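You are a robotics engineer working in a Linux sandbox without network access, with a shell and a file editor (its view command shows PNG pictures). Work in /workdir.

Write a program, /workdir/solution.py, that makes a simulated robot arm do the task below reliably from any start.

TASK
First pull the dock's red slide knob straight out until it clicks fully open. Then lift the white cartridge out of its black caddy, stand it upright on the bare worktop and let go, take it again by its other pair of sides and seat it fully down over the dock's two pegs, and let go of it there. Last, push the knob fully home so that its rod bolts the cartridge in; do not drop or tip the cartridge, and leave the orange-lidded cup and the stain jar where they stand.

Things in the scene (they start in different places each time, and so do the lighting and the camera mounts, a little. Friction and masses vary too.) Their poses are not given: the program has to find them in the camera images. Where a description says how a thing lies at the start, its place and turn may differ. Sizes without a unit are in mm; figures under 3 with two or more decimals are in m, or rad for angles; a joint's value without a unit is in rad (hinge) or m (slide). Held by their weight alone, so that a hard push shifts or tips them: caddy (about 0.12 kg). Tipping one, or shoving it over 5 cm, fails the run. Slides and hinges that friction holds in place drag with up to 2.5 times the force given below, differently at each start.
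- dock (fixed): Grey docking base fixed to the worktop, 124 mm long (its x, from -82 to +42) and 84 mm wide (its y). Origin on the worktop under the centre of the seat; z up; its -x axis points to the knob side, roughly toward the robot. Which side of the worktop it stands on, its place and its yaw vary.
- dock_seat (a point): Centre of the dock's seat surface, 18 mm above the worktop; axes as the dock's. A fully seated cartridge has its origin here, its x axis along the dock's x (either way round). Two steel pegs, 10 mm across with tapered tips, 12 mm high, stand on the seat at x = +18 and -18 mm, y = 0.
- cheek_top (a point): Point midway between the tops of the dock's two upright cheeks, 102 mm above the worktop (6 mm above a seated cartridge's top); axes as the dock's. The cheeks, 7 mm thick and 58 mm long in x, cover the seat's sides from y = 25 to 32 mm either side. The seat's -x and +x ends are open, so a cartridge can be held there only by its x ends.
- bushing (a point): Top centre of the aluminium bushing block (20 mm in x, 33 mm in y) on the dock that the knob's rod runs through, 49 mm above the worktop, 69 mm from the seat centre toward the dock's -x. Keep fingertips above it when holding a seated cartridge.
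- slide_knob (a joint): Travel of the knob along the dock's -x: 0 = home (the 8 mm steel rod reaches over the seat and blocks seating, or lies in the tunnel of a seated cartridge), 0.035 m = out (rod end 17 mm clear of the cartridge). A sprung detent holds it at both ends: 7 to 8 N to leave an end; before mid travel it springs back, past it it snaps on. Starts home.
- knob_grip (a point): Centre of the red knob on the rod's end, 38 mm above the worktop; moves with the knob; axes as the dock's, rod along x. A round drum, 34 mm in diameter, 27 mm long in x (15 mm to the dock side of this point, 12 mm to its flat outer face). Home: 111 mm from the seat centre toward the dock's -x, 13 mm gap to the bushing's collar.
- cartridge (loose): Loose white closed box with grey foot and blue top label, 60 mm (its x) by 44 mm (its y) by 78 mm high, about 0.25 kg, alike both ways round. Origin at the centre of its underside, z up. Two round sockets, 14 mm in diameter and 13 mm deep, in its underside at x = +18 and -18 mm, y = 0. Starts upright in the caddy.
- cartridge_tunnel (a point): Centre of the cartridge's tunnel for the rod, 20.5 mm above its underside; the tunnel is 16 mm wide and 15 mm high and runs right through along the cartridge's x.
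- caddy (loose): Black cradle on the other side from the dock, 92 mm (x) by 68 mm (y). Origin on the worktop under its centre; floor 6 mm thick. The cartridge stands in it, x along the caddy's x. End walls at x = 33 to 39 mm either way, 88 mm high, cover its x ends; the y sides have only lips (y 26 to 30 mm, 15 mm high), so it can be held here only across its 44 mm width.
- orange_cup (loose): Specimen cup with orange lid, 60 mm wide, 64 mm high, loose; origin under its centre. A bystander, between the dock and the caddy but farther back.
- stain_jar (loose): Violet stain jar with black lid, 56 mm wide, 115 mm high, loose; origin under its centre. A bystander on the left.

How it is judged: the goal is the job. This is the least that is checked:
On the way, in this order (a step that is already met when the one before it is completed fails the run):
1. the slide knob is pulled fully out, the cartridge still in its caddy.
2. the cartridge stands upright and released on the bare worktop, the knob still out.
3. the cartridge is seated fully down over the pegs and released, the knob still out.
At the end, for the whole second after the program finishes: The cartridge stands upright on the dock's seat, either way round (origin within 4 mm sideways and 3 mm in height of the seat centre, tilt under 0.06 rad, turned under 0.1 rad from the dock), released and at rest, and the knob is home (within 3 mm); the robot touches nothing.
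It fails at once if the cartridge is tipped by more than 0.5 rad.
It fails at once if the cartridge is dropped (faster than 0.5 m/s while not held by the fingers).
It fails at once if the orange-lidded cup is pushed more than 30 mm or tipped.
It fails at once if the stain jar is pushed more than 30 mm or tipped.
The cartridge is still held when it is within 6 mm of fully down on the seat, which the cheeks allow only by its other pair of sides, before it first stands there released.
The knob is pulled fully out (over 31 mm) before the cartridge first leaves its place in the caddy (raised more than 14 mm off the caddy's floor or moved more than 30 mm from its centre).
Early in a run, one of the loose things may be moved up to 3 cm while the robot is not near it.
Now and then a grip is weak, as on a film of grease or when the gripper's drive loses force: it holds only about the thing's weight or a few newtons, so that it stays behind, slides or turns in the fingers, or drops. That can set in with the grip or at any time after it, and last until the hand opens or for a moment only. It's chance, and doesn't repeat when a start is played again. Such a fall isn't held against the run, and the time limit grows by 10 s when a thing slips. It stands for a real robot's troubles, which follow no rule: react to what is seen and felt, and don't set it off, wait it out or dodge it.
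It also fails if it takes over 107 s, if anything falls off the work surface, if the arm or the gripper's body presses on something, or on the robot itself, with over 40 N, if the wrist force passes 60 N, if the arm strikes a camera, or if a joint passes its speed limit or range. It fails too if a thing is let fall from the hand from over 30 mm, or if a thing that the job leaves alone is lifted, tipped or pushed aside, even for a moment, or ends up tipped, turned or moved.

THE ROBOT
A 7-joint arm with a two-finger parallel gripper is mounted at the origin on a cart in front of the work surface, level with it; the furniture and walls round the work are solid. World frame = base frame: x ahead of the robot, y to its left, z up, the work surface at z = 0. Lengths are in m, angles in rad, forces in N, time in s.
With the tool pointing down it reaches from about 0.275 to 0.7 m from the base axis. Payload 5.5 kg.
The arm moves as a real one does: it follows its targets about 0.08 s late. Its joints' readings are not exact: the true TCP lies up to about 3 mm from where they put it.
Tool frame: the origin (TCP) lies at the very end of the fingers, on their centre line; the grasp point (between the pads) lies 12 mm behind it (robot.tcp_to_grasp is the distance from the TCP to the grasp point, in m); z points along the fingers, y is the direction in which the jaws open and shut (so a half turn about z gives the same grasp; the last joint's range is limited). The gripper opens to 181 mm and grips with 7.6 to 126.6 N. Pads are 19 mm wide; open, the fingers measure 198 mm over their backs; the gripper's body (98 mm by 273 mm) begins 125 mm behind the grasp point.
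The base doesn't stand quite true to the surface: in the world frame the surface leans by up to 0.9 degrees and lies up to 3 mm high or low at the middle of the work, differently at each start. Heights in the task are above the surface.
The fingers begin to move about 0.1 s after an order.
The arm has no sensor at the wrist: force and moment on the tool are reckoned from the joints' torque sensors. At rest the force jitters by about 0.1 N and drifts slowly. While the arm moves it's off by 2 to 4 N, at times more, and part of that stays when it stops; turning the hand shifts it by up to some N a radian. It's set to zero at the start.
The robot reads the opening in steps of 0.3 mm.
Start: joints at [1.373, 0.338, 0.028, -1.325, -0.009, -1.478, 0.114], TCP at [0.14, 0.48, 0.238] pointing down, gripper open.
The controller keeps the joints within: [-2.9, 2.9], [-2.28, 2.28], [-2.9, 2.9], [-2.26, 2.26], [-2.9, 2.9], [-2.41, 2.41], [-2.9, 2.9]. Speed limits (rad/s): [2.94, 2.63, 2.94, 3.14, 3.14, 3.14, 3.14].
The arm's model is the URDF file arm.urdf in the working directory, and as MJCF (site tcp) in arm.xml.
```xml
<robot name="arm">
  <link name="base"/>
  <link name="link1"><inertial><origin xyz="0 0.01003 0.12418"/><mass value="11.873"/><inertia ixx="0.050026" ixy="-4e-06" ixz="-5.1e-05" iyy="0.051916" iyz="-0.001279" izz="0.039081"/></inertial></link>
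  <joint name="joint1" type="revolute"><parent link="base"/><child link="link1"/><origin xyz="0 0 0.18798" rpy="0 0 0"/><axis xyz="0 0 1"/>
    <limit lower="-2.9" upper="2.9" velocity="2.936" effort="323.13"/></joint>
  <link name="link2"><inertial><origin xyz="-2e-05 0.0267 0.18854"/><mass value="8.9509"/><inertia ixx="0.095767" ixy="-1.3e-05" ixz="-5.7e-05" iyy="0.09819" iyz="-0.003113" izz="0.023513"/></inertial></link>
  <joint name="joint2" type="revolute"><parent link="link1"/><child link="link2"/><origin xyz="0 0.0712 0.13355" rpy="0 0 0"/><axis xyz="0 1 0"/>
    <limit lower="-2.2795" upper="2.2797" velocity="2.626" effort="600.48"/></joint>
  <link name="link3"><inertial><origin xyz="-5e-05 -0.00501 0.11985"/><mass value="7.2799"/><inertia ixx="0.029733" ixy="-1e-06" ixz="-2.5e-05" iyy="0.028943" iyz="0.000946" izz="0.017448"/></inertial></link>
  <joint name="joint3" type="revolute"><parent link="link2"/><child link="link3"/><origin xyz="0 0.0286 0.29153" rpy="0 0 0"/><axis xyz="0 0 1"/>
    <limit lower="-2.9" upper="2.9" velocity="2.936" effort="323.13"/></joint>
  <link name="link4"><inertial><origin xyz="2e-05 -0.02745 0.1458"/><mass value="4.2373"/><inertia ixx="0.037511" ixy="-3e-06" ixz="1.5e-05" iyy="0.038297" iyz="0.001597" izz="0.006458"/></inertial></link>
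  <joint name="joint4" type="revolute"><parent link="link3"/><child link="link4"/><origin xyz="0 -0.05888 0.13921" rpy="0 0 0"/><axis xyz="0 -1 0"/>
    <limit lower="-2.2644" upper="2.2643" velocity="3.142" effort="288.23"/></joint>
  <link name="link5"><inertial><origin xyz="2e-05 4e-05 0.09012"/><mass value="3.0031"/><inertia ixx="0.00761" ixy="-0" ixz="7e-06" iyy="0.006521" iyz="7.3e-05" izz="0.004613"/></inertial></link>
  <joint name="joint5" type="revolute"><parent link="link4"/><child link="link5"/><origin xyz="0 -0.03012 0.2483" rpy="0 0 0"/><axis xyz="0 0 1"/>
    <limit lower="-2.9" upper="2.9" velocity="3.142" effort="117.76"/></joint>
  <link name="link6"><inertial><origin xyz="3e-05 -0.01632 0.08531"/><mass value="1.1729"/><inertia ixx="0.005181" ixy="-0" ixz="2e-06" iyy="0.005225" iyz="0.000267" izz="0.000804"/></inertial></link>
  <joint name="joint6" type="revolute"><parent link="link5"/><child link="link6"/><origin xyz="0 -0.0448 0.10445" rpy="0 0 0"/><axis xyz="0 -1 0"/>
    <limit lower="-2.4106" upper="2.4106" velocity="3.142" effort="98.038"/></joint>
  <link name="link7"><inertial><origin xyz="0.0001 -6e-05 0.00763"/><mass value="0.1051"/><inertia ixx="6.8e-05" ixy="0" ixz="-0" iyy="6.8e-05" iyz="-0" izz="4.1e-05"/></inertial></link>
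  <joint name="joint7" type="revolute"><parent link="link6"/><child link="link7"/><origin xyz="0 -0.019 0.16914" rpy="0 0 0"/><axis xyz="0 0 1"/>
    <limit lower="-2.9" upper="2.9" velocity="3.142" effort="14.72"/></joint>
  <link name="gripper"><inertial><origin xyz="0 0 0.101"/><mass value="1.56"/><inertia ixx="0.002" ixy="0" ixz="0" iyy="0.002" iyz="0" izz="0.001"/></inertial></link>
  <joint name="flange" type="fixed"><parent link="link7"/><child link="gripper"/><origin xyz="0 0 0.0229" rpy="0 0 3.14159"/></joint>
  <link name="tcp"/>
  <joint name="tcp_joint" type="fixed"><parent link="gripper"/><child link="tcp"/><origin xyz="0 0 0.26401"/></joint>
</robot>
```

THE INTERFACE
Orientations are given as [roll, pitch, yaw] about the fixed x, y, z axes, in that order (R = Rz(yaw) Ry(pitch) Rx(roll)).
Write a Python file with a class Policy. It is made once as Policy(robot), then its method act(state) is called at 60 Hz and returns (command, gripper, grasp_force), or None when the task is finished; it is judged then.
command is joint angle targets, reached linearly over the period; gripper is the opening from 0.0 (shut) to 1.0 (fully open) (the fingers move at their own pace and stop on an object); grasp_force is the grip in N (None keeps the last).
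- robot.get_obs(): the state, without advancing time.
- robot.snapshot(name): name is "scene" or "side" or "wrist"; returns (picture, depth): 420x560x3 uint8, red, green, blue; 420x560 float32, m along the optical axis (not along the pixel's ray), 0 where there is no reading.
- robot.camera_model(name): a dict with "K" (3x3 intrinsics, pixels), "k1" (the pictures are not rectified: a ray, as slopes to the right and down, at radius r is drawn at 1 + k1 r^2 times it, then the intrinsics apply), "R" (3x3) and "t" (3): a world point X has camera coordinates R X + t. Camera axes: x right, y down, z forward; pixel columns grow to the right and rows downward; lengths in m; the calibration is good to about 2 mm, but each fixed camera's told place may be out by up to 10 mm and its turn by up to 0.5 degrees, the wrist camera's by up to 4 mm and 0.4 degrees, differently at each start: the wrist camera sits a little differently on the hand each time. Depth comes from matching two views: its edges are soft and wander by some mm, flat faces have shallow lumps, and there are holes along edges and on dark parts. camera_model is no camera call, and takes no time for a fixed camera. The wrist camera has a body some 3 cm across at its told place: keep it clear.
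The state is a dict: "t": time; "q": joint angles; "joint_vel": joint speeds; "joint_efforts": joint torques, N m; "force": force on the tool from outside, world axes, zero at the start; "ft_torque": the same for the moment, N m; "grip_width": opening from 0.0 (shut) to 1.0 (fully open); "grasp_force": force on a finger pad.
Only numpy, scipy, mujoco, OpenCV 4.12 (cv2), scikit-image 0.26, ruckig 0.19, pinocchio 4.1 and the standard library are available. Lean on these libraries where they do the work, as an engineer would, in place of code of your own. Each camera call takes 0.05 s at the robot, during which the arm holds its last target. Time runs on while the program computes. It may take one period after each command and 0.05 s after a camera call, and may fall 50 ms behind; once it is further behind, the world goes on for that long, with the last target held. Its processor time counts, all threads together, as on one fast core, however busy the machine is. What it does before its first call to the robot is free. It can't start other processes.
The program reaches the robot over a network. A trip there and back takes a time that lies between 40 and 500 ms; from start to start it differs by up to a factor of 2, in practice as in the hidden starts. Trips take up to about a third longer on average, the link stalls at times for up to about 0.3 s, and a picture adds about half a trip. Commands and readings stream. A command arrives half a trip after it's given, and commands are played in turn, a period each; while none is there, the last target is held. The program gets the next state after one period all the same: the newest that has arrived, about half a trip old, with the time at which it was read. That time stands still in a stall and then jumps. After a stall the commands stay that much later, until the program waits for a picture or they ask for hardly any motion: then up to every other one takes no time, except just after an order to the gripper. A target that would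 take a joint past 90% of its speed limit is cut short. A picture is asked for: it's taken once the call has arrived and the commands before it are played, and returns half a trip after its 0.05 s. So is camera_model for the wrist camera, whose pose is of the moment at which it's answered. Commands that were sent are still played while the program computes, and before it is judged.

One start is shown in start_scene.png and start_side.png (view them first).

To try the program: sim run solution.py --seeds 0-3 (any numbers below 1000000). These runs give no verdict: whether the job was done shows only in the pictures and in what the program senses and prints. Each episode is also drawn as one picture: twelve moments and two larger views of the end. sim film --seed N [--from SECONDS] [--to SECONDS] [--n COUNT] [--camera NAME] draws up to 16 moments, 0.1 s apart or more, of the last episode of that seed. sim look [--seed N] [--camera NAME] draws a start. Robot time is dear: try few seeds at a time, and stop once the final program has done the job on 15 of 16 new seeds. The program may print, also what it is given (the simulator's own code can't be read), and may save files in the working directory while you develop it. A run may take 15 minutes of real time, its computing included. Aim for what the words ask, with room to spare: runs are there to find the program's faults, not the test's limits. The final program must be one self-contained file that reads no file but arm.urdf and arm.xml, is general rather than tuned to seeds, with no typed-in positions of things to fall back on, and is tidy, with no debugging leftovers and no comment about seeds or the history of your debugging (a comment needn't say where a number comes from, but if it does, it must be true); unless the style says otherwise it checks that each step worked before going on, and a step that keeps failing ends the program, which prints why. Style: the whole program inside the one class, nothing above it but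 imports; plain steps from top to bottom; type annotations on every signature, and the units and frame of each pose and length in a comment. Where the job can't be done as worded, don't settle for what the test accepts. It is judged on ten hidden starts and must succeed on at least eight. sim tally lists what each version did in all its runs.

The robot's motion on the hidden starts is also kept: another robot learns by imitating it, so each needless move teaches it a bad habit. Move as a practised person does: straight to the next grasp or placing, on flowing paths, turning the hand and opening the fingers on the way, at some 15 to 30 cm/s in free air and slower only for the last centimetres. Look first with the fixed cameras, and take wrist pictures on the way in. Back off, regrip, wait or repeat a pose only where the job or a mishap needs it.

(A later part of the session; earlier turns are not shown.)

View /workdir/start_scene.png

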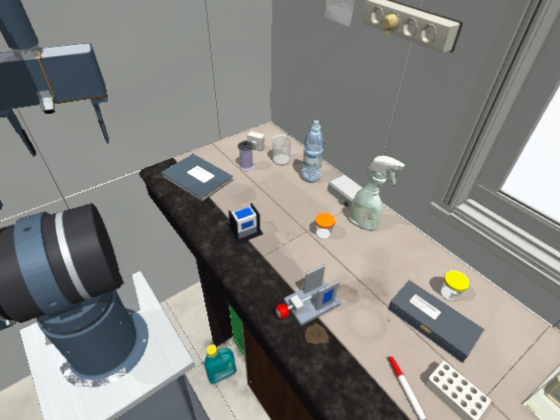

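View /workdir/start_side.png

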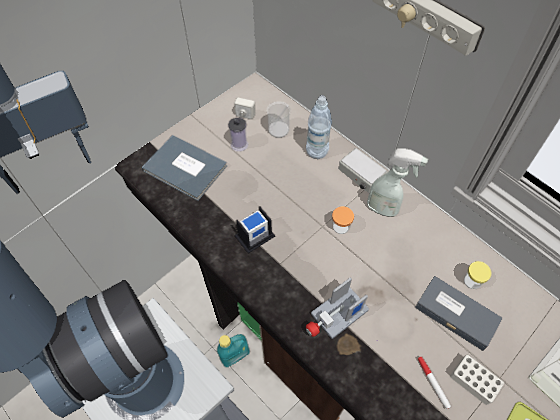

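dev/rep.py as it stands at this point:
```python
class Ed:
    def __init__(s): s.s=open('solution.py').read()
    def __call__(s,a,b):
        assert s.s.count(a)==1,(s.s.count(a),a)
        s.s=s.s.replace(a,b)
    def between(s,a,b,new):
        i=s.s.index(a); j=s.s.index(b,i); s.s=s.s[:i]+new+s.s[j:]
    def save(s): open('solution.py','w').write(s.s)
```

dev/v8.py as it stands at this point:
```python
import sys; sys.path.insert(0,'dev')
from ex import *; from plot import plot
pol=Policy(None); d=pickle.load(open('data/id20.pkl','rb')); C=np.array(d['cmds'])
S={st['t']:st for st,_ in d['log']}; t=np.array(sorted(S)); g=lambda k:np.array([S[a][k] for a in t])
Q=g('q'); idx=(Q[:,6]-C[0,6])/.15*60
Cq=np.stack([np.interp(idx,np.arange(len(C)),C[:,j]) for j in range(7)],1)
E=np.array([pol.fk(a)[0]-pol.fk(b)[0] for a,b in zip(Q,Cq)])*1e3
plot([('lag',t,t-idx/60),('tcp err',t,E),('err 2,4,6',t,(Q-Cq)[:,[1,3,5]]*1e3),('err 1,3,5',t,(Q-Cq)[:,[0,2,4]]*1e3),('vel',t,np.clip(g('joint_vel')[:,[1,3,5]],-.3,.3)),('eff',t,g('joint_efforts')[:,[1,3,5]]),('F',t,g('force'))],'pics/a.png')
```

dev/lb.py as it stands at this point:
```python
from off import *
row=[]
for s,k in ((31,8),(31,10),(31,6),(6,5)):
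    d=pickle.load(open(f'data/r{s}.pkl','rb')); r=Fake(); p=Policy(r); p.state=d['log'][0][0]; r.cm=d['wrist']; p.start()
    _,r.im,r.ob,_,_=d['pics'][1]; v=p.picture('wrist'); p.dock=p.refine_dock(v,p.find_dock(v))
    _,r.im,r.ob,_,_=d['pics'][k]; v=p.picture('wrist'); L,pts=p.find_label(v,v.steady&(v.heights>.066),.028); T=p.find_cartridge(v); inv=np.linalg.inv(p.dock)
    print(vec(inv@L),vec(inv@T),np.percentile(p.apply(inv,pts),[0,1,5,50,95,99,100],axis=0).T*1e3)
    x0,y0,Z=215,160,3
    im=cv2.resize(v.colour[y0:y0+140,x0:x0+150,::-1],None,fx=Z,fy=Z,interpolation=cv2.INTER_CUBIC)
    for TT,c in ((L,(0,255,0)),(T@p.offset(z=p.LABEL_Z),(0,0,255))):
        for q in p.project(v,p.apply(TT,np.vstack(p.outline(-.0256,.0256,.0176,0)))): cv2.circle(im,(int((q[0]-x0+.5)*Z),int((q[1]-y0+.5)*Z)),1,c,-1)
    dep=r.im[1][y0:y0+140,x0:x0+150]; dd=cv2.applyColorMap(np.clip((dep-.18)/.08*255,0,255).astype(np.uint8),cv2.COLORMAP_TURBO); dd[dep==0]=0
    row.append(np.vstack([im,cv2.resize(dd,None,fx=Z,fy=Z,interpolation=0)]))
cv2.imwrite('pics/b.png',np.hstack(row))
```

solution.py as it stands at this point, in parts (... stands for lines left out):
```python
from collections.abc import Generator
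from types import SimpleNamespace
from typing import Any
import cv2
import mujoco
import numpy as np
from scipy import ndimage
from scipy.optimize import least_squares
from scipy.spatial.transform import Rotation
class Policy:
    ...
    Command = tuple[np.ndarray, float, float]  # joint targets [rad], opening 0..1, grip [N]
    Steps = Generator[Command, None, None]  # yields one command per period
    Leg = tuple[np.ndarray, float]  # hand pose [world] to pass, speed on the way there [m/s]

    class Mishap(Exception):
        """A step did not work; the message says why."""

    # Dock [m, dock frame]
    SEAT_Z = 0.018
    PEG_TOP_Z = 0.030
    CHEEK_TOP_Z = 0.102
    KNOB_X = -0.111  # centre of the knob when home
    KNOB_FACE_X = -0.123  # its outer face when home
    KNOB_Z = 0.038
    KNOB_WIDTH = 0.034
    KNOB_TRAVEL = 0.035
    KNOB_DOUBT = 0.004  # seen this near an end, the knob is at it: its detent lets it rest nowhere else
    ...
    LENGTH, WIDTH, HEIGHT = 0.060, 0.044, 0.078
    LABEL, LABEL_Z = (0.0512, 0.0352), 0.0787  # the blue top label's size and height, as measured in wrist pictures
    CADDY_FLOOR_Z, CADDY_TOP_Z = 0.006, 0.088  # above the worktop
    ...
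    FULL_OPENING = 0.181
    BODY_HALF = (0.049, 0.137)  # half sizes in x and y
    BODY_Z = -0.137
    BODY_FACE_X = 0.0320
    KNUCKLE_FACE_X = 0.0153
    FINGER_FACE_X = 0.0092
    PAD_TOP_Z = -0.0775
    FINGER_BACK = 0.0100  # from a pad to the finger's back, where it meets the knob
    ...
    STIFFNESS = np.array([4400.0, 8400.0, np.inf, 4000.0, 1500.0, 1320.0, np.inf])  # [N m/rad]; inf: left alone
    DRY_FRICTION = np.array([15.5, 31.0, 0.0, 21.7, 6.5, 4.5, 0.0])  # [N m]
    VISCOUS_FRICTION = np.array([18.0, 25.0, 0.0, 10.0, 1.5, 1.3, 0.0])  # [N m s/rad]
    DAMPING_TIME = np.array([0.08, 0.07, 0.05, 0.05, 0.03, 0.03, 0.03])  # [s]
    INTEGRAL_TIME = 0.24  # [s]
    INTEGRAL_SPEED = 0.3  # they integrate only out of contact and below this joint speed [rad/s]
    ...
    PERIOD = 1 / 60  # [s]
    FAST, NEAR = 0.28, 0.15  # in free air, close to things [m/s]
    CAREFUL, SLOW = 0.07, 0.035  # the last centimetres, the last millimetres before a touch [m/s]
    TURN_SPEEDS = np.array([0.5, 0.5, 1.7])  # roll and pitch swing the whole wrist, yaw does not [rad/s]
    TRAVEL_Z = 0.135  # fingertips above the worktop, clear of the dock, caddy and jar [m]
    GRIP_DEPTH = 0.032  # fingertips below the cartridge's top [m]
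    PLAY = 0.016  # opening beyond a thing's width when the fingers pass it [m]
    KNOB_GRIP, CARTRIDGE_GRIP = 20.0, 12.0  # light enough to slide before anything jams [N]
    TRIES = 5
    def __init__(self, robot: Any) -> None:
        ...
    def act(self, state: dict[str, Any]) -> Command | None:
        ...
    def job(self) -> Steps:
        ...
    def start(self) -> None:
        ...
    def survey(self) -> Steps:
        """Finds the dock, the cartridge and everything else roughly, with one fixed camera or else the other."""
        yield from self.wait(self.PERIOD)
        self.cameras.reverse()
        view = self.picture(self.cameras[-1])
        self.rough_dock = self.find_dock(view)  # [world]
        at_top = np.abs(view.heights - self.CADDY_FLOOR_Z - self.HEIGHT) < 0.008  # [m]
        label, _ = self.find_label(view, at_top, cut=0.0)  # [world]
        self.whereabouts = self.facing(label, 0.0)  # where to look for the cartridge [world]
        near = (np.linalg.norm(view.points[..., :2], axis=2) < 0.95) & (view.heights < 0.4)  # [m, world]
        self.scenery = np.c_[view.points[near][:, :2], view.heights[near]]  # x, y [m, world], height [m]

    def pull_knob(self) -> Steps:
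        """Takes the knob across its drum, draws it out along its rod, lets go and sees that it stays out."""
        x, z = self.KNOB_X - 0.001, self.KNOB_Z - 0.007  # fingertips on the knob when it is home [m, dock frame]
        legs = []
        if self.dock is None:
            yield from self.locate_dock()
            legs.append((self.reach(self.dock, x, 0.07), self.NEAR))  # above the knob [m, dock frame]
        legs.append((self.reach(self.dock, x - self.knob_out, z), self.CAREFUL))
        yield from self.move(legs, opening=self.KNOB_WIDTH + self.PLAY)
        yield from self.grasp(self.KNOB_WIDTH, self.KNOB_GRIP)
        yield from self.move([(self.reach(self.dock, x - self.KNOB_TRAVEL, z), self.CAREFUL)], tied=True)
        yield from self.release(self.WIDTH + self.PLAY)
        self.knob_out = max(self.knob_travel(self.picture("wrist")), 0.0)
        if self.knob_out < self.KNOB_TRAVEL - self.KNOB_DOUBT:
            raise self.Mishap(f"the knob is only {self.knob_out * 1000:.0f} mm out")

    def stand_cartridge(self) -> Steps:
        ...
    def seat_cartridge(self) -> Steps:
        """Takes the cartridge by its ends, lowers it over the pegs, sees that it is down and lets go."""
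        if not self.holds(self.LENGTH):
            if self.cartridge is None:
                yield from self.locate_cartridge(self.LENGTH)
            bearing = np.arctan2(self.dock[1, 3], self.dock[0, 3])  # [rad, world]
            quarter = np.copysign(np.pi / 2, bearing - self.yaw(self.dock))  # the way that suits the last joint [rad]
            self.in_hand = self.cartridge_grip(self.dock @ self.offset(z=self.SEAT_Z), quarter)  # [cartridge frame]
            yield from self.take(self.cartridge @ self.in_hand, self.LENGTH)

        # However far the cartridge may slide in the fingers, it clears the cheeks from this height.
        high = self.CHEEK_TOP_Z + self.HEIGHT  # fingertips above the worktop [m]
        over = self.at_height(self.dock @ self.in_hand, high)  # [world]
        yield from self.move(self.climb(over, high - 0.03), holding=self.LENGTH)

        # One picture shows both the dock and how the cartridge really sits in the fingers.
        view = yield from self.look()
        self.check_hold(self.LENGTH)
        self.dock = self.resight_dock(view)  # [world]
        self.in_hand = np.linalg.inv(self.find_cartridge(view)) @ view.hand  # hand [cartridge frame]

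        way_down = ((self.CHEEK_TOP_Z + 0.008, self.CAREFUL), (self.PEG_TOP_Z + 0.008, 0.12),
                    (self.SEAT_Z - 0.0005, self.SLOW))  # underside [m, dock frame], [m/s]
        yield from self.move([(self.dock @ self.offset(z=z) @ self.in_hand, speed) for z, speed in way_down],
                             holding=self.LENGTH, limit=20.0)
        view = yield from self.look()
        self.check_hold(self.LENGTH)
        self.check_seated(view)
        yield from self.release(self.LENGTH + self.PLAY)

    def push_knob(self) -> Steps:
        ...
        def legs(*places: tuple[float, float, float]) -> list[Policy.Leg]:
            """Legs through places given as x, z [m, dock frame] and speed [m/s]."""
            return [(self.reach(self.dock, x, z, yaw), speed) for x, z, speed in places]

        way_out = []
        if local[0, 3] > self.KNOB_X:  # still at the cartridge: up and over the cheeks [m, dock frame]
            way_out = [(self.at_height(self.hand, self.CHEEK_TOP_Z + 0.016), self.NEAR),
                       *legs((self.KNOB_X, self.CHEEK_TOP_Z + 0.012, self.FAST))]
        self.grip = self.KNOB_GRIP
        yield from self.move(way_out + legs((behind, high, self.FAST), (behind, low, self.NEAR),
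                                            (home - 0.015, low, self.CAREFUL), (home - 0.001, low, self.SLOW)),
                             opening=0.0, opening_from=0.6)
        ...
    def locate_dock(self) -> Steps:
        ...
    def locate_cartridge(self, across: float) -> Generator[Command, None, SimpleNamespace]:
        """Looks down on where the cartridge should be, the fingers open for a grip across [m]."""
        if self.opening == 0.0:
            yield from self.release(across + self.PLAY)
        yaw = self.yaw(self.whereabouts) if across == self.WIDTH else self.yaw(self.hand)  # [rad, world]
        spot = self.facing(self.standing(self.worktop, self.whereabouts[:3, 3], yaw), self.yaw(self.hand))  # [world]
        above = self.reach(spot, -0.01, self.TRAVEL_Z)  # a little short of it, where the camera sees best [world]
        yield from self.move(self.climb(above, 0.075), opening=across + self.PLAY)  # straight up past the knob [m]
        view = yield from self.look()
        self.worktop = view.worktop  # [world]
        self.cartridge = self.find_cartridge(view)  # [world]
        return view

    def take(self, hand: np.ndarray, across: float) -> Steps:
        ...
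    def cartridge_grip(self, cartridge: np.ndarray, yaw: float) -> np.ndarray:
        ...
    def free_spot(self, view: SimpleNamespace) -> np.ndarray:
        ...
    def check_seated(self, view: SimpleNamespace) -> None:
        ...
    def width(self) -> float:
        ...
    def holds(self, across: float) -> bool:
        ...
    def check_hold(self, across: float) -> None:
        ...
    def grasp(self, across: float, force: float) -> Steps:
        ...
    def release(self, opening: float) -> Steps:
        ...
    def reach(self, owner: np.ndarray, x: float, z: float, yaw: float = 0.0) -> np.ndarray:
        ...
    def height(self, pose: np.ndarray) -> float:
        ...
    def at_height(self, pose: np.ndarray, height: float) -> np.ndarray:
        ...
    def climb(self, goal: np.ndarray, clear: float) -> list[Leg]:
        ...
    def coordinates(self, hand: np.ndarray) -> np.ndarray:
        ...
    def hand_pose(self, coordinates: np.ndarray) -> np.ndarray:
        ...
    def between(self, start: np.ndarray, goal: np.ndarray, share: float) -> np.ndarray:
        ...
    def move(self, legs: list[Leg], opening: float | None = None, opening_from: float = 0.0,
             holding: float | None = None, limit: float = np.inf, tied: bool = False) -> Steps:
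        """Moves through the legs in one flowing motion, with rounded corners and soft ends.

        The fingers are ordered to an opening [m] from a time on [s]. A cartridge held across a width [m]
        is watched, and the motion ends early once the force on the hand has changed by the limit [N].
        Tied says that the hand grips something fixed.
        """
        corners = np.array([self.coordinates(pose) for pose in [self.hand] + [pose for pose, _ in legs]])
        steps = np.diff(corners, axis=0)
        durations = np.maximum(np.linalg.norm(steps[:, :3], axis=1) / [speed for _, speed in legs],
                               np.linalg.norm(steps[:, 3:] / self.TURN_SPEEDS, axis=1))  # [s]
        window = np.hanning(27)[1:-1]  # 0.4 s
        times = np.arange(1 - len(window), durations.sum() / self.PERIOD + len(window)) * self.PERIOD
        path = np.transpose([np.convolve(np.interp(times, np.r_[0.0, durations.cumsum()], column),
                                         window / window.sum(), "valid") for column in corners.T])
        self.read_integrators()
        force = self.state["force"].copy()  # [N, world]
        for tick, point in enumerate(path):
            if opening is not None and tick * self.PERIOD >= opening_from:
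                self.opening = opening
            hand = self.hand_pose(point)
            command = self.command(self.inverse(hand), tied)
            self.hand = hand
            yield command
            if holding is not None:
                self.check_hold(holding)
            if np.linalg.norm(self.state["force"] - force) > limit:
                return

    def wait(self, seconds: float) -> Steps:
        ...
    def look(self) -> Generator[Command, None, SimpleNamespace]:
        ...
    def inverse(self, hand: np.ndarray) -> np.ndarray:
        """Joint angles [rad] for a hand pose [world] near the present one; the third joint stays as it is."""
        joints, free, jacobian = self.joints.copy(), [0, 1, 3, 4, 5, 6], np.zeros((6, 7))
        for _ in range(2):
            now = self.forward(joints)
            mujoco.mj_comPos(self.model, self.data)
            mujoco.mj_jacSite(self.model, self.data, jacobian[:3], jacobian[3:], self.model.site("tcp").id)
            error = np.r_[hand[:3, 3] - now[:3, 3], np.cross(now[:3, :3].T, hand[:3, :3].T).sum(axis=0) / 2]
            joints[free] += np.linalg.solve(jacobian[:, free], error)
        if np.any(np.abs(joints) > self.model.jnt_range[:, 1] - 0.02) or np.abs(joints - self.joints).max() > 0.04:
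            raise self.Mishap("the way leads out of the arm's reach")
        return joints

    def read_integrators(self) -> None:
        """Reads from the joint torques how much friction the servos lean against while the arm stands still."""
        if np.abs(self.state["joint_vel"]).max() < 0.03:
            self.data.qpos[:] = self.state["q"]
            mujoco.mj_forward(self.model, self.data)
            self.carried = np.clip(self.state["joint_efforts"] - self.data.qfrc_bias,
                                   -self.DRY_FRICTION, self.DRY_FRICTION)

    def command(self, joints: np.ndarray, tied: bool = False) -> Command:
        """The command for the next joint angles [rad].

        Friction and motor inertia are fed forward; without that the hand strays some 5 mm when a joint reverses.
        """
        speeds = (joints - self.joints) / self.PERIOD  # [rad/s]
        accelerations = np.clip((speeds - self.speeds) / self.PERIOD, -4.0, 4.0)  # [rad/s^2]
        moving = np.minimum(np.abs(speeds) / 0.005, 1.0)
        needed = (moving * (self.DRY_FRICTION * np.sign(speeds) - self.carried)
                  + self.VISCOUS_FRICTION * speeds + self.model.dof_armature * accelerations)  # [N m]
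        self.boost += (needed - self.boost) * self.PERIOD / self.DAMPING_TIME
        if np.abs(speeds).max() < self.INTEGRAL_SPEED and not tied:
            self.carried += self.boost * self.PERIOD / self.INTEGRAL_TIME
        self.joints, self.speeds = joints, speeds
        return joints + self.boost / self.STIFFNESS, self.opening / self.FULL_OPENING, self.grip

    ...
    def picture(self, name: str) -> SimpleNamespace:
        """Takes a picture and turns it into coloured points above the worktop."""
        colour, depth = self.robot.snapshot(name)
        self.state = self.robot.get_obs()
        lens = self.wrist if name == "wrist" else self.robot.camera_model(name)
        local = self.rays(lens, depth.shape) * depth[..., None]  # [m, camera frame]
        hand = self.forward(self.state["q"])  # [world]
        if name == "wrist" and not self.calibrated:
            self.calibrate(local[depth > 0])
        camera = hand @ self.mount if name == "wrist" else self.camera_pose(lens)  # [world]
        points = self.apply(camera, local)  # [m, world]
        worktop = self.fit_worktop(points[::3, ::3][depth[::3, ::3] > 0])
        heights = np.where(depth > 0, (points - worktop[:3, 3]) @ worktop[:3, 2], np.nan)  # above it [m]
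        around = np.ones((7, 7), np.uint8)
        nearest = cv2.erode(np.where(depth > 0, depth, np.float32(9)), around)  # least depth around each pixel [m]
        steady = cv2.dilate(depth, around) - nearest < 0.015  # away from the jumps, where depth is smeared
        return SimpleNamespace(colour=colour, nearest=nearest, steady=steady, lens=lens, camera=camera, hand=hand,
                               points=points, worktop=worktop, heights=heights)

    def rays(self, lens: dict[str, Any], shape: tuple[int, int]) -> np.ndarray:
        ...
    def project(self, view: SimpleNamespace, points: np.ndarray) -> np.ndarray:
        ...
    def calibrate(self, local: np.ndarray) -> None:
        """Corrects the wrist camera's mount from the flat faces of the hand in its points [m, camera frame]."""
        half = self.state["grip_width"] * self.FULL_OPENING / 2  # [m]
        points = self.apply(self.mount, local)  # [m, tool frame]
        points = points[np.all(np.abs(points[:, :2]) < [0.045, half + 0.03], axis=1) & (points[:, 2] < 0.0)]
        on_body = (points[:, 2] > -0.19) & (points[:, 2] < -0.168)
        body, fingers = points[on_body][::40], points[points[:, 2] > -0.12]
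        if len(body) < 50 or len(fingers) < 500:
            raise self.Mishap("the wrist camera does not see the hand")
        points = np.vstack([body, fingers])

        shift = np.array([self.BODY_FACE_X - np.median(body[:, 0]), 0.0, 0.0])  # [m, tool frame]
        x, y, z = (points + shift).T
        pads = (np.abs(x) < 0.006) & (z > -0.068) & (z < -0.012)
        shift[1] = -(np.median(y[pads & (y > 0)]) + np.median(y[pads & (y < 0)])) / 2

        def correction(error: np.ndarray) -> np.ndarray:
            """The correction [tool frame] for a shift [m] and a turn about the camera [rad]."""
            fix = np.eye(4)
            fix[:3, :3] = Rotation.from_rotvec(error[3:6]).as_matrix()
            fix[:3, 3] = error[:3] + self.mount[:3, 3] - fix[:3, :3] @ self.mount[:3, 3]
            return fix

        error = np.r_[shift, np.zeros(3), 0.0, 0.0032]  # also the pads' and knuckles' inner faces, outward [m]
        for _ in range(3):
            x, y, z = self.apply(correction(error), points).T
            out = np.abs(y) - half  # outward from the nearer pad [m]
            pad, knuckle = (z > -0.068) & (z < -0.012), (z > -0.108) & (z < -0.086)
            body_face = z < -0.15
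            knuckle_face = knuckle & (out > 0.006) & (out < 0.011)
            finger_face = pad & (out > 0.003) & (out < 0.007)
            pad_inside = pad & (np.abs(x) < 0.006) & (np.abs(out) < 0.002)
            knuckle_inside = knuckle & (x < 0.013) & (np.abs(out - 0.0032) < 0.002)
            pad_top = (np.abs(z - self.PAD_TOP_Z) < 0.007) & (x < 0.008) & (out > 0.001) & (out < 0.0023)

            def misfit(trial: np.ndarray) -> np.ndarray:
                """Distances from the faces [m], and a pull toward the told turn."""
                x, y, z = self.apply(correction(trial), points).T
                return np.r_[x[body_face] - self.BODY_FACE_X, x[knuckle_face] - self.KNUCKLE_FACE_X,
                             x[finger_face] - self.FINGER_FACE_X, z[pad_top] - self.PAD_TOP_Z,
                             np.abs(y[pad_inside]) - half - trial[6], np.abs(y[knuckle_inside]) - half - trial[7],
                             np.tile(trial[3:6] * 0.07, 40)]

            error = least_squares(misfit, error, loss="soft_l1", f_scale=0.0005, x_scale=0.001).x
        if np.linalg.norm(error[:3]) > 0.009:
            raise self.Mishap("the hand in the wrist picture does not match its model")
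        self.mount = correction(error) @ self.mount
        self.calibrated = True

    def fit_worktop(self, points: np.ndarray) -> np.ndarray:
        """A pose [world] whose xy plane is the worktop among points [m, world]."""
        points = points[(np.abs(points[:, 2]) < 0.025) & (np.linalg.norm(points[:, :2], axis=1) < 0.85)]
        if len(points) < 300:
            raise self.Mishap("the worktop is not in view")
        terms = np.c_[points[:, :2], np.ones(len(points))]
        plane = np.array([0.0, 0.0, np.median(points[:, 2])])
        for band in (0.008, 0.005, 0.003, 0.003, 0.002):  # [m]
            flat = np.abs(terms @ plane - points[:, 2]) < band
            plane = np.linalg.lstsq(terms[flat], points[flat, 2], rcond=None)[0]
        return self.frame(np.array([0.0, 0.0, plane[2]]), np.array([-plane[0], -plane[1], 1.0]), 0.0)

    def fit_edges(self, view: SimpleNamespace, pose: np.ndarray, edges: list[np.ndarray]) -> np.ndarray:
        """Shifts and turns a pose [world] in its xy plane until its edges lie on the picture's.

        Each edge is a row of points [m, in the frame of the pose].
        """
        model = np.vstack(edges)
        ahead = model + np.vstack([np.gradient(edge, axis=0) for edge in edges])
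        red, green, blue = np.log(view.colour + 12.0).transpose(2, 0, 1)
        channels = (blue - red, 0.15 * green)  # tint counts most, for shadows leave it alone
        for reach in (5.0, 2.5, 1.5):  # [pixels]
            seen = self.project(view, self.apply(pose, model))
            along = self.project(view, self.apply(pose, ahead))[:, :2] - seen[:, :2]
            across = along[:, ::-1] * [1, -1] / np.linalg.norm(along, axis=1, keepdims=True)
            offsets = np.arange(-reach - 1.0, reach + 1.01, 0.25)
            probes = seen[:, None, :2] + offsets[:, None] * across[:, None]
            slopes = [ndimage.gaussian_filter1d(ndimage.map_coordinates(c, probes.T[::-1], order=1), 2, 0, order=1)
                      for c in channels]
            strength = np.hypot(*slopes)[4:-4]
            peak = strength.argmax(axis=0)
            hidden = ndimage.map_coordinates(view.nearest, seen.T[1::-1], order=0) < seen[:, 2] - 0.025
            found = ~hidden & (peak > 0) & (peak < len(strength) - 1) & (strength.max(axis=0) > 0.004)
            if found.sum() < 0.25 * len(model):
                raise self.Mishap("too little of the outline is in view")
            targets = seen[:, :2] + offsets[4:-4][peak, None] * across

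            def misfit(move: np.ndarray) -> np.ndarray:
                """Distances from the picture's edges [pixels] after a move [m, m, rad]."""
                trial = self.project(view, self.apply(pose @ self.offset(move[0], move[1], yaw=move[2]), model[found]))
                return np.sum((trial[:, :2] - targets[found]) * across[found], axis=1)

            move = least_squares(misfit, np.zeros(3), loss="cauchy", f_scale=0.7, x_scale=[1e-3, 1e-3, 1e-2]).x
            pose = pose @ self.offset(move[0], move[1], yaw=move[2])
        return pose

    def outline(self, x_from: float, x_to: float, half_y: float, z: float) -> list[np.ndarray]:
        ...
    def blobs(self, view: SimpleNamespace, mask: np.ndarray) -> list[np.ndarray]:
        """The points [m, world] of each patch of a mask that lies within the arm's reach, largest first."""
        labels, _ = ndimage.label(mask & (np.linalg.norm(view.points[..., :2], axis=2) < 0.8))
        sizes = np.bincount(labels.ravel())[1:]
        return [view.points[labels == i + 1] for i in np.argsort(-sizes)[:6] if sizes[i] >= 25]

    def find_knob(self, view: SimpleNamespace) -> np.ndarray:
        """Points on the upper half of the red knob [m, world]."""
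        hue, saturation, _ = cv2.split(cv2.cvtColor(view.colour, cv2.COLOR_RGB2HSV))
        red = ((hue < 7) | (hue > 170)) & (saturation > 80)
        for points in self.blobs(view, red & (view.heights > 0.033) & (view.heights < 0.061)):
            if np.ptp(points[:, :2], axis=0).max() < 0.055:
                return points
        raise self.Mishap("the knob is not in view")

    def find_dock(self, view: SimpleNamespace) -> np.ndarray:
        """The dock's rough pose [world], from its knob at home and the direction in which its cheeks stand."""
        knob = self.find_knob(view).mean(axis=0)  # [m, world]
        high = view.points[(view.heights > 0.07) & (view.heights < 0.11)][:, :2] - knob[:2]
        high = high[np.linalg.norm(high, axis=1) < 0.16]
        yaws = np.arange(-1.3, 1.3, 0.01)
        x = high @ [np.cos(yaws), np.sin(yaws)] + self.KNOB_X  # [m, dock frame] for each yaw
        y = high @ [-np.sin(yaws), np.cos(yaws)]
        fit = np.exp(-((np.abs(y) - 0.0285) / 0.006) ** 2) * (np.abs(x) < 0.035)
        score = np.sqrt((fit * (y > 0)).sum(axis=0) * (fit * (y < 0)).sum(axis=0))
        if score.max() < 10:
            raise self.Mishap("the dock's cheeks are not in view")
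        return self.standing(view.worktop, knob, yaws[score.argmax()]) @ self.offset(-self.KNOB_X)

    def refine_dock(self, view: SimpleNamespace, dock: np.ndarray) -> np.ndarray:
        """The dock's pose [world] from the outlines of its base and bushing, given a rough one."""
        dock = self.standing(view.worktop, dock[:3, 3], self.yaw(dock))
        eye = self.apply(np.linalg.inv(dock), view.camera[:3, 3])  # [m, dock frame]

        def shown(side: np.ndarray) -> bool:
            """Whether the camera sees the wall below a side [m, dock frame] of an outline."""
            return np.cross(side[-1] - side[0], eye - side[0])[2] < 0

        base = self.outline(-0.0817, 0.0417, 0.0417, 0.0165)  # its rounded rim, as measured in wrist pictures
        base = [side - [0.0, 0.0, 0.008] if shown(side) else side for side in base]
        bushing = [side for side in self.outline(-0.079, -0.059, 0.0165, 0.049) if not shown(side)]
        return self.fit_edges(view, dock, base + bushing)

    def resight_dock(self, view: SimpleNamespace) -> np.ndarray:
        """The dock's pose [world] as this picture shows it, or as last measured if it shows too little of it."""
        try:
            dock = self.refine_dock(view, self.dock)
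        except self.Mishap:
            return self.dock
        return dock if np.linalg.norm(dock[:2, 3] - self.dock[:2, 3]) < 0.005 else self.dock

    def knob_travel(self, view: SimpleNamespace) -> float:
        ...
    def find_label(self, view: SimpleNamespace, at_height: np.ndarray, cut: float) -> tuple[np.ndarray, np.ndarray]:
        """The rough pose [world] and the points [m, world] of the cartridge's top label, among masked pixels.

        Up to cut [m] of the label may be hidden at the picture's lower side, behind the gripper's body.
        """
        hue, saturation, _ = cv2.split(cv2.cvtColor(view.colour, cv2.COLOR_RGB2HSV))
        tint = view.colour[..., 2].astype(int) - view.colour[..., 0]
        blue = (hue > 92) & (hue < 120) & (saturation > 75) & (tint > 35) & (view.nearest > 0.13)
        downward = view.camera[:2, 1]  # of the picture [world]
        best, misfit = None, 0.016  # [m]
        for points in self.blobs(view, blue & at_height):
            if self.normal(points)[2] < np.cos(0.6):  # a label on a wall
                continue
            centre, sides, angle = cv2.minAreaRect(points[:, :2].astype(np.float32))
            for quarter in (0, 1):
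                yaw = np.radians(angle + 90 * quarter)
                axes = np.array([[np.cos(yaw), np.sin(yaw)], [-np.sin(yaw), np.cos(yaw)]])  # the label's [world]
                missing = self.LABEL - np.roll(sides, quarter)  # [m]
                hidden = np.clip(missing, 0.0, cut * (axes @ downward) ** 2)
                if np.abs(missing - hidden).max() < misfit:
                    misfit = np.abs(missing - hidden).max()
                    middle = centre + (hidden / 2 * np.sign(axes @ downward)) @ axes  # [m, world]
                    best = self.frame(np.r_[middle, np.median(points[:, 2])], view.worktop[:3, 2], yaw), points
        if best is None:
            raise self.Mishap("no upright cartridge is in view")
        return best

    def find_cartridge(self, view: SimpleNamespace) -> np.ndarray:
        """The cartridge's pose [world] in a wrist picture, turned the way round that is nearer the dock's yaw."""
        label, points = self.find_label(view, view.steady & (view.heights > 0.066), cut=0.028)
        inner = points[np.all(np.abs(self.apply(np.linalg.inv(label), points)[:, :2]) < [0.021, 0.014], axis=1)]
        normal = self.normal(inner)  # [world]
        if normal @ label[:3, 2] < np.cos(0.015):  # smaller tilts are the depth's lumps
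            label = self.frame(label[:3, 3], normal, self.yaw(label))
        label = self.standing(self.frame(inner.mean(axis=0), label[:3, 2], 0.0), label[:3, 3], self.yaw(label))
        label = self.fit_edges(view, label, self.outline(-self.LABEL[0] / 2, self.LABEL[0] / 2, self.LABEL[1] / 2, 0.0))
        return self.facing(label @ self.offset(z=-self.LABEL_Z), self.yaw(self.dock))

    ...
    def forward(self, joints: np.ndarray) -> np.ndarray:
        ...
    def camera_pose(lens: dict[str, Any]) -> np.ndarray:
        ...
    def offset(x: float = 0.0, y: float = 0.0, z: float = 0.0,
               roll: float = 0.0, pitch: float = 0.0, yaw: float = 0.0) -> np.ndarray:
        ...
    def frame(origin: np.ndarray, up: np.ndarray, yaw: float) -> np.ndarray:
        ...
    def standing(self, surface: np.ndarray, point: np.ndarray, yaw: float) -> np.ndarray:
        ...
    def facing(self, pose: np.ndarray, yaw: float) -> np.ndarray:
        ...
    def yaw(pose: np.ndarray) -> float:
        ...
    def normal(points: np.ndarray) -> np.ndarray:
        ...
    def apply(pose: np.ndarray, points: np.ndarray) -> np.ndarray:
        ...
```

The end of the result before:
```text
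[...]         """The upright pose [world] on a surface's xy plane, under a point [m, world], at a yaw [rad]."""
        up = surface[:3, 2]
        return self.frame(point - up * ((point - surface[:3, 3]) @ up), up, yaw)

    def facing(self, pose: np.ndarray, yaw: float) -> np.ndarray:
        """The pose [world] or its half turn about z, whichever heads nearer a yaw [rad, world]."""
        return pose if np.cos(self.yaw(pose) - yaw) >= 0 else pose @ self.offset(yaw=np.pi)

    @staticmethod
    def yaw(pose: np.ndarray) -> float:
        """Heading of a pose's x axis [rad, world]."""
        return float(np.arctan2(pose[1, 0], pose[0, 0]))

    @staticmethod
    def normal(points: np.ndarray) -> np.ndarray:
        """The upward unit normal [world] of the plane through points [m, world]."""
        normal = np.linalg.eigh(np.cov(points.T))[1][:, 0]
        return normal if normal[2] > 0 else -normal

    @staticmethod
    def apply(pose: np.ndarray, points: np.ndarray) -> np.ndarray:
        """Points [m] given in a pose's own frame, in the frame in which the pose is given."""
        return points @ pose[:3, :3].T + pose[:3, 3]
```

```bash
cd /workdir; cat > dev/ed8.py <<'E'
from rep import Ed
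r=Ed()
def c(a,b): r(a+"\n",a+"  # "+b+"\n")
r("# 0.4 s\n","# smooths over 0.4 s\n")
r("+ len(window)) * self.PERIOD\n","+ len(window)) * self.PERIOD  # [s]\n")
c("for column in corners.T])","coordinates [world]")
c("hand = self.hand_pose(point)","[world]")
r('''        for _ in range(2):
            now = self.forward(joints)
''','''        for _ in range(2):
            now = self.forward(joints)  # [world]
''')
r('''        if np.any(np.abs(joints) > self.model.jnt_range[:, 1] - 0.02) or np.abs(joints - self.joints).max() > 0.04:
''','''        too_far = np.any(np.abs(joints) > self.model.jnt_range[:, 1] - 0.02)  # [rad]
        too_fast = np.abs(joints - self.joints).max() / self.PERIOD > 2.4  # [rad/s]
        if too_far or too_fast:
''')
r('.max() < 0.03:\n','.max() < 0.03:  # [rad/s]\n')
c("np.minimum(np.abs(speeds) / 0.005, 1.0)","fades out toward rest [rad/s]")
c("[depth[::3, ::3] > 0])","[world]")
r("from the flat faces of the hand in its points [m, camera frame].\"\"\"","from the flat faces of the hand in its points [m, camera frame].\n\n        The bounds that pick out each face are in m, in the tool frame.\n        \"\"\"")
c("axis=1) < 0.85)]","[m, world]")
c("np.median(points[:, 2])])","its slopes in x and y, its z at the base [m, world]")
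c("< seen[:, 2] - 0.025","[m]")
c("axis=2) < 0.8))","[m, world]")
c("(view.heights < 0.061)):","[m]")
r(".max() < 0.055:\n",".max() < 0.055:  # [m]\n")
c("[:, :2] - knob[:2]","[m, world axes]")
c("axis=1) < 0.16]","[m]")
c("np.arange(-1.3, 1.3, 0.01)","[rad, world]")
c("(np.abs(x) < 0.035)","to a cheek [m, dock frame]")
c("dock = self.standing(view.worktop, dock[:3, 3], self.yaw(dock))","[world]")
r("# its rounded rim, as measured in wrist pictures","# rounded rim, as seen in pictures [m, dock frame]")
c("else side for side in base]","the wall's lower edge [m]")
c("if not shown(side)]","[m, dock frame]")
c("< 0.005 else self.dock","[m]")
c("(view.nearest > 0.13)","beyond the hand [m]")
r("# a label on a wall","# a label on a wall [rad]")
c("cut=0.028)","[m]")
r("        inner = points[np.all(np.abs(self.apply(np.linalg.inv(label), points)[:, :2]) < [0.021, 0.014], axis=1)]\n",
  "        local = self.apply(np.linalg.inv(label), points)  # [m, label frame]\n        inner = points[np.all(np.abs(local[:, :2]) < [0.021, 0.014], axis=1)]  # [m, world]\n")
r("# smaller tilts are the depth's lumps","# smaller tilts [rad] are the depth's lumps")
r("opening=0.0, opening_from=0.6)","opening=0.0, opening_from=0.6)  # shut once they are above the cartridge [s]")
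r.save()
E
python dev/ed8.py; awk 'length>120' solution.py; python -c "import solution"; sim run solution.py --seeds 100-115 > final.txt; grep -v drawn final.txt | grep -v printed | sed 's/(forces.*limit)//'
```

```text
                                         window / window.sum(), "valid") for column in corners.T])  # coordinates [world]
seed 100: ran (25.45 s, 0.33 s of it while the program computed)
  peaks : {'wrist_N': 25.89, 'joint_speed': 0.54}
    Done: the cartridge is seated and the knob is home.
seed 101: ran (27.71 s, 0.27 s of it while the program computed)
  peaks : {'wrist_N': 17.77, 'joint_speed': 0.49}
    Done: the cartridge is seated and the knob is home.
seed 102: ran (25.74 s, 0.26 s of it while the program computed)
  peaks : {'wrist_N': 14.89, 'joint_speed': 0.54}
    Done: the cartridge is seated and the knob is home.
seed 103: ran (27.32 s, 0.27 s of it while the program computed)
  peaks : {'wrist_N': 33.39, 'joint_speed': 0.54}
    Done: the cartridge is seated and the knob is home.
seed 104: ran (25.08 s, 0.24 s of it while the program computed)
  peaks : {'wrist_N': 15.73, 'joint_speed': 0.54}
    Done: the cartridge is seated and the knob is home.
seed 105: ran (25.94 s, 0.26 s of it while the program computed)
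  peaks : {'wrist_N': 14.03, 'joint_speed': 0.54}
    Done: the cartridge is seated and the knob is home.
seed 106: ran (27.43 s, 0.23 s of it while the program computed)
  peaks : {'wrist_N': 18.5, 'joint_speed': 0.54}
    Done: the cartridge is seated and the knob is home.
seed 107: ran (26.4 s, 0.26 s of it while the program computed)
  peaks : {'wrist_N': 29.72, 'joint_speed': 0.54}
    Done: the cartridge is seated and the knob is home.
seed 108: ran (26.82 s, 0.25 s of it while the program computed)
  peaks : {'wrist_N': 20.13, 'joint_speed': 0.54}
    Done: the cartridge is seated and the knob is home.
seed 109: ran (28.47 s, 0.26 s of it while the program computed)
  peaks : {'wrist_N': 22.7, 'joint_speed': 0.54}
    Done: the cartridge is seated and the knob is home.
seed 110: ran (26.67 s, 0.26 s of it while the program computed)
  peaks : {'wrist_N': 23.92, 'joint_speed': 0.54}
    Done: the cartridge is seated and the knob is home.
seed 111: ran (26.6 s, 0.28 s of it while the program computed)
  peaks : {'wrist_N': 16.56, 'joint_speed': 0.54}
    Done: the cartridge is seated and the knob is home.
seed 112: ran (27.08 s, 0.28 s of it while the program computed)
  peaks : {'wrist_N': 19.29, 'joint_speed': 0.54}
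    Done: the cartridge is seated and the knob is home.
seed 113: ran (26.5 s, 0.25 s of it while the program computed)
  peaks : {'wrist_N': 33.94, 'joint_speed': 0.54}
    Done: the cartridge is seated and the knob is home.
seed 114: ran (27.49 s, 0.25 s of it while the program computed)
  peaks : {'wrist_N': 29.39, 'joint_speed': 0.54}
    Done: the cartridge is seated and the knob is home.
seed 115: ran (27.29 s, 0.27 s of it while the program computed)
  peaks : {'wrist_N': 28.8, 'joint_speed': 0.54}
    Done: the cartridge is seated and the knob is home.
16 run
```

```bash
cd /workdir; python - <<'E'
import cv2,numpy as np,re
fs=re.findall(r'picture: (\S+)',open('final.txt').read()); print(len(fs))
ims=[cv2.imread(f) for f in fs]
W=[im[800:990,30:600] if 0 else cv2.resize(im[780:980,0:600],None,fx=.75,fy=.75) for im in ims]
cv2.imwrite('pics/a.png',np.vstack([np.hstack(W[i:i+4]) for i in range(0,len(W),4)]))
S=[np.hstack([cv2.resize(im[50:200,100:270],None,fx=1.3,fy=1.3),cv2.resize(im[500:650,1000:1170],None,fx=1.3,fy=1.3)]) for im in ims]
cv2.imwrite('pics/b.png',np.vstack([np.hstack(S[i:i+4]) for i in range(0,len(S),4)]))
E
sim tally solution.py
```

View /workdir/pics/a.png

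View /workdir/pics/b.png

```text
16
version 1, dev/grab.py: 2 runs, on seeds 0-1; peak wrist force 0 N, highest fall 0 mm, largest shift of a thing to be left alone 0 mm
version 2, dev/grab.py: 12 runs, on seeds 2-13; peak wrist force 0 N, highest fall 0 mm, largest shift of a thing to be left alone 0 mm
version 3, dev/ex.py: 3 runs, on seeds 9-11; peak wrist force 4 N, highest fall 0 mm, largest shift of a thing to be left alone 0 mm
version 4, dev/id.py: 2 runs, on seeds 20-21; peak wrist force 4 N, highest fall 0 mm, largest shift of a thing to be left alone 0 mm
version 5, dev/dbg.py: 2 runs, on seeds 9-10; peak wrist force 34 N, highest fall 0 mm, largest shift of a thing to be left alone 0 mm
version 6, dev/dbg.py: 2 runs, on seeds 9-10; peak wrist force 39 N, highest fall 0 mm, largest shift of a thing to be left alone 0 mm
version 7, dev/dbg.py: 8 runs, on seeds 0-7; peak wrist force 28 N, highest fall 0 mm, largest shift of a thing to be left alone 0 mm
version 8, dev/flt.py: 2 runs, on seeds 30-31; peak wrist force 20 N, highest fall 15 mm, largest shift of a thing to be left alone 0 mm
version 9, dev/dbg.py: 1 runs, on seeds 6; peak wrist force 18 N, highest fall 0 mm, largest shift of a thing to be left alone 0 mm
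version 10, dev/flt.py: 1 runs, on seeds 31; peak wrist force 19 N, highest fall 14 mm, largest shift of a thing to be left alone 0 mm
version 11, dev/dbg.py: 8 runs, on seeds 40-47; peak wrist force 32 N, highest fall 0 mm, largest shift of a thing to be left alone 0 mm
version 12, solution.py as it stands: 16 runs, on seeds 100-115; peak wrist force 34 N, highest fall 0 mm, largest shift of a thing to be left alone 0 mm
```

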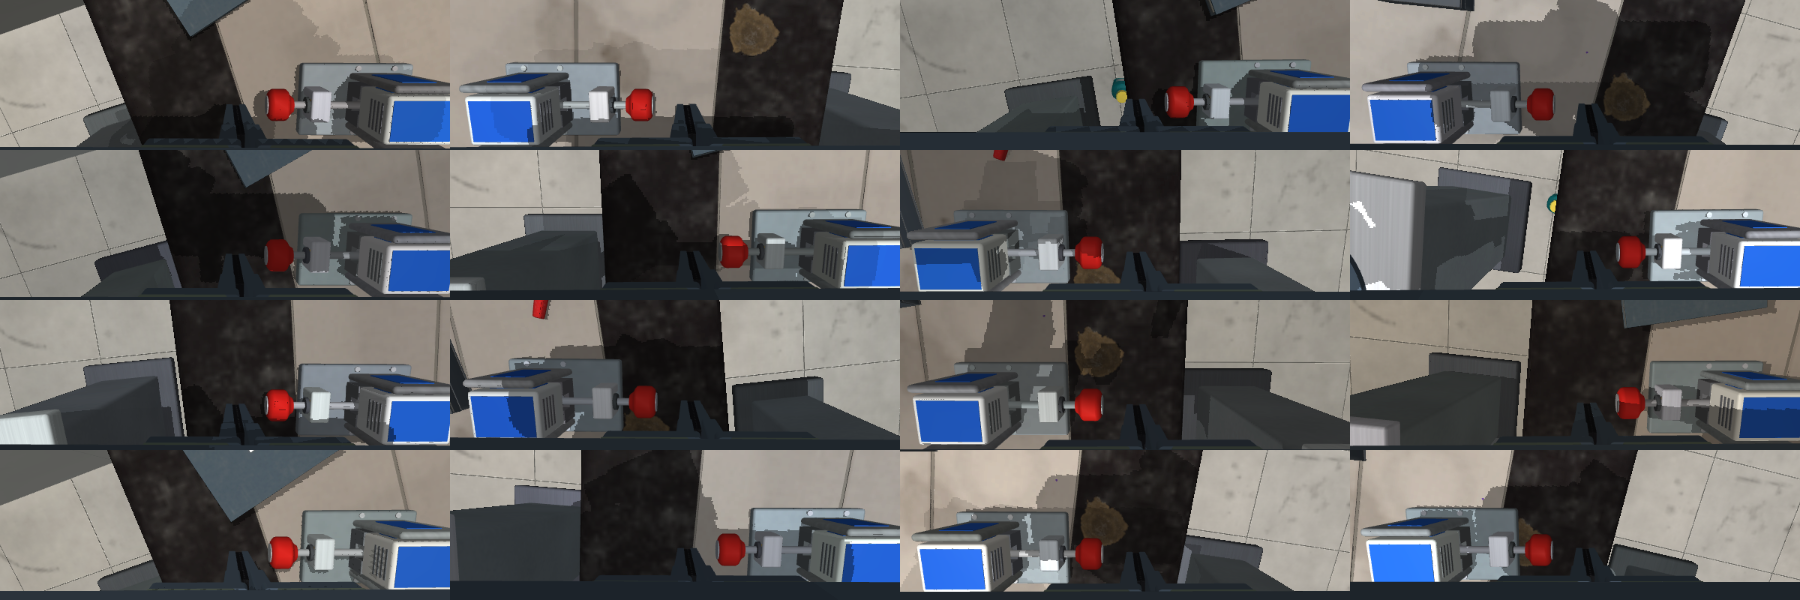

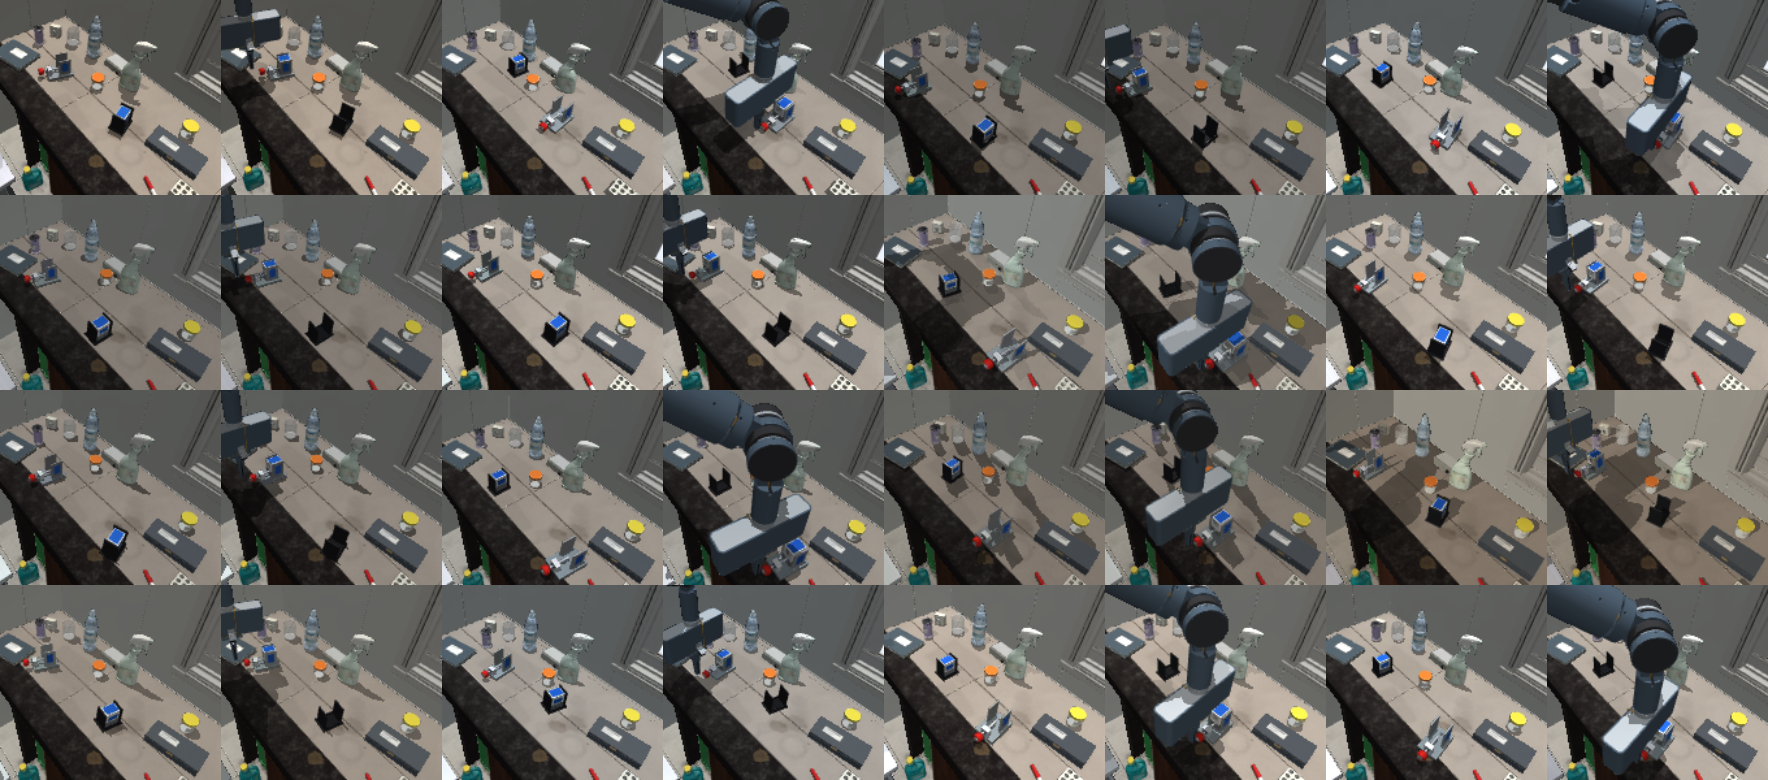

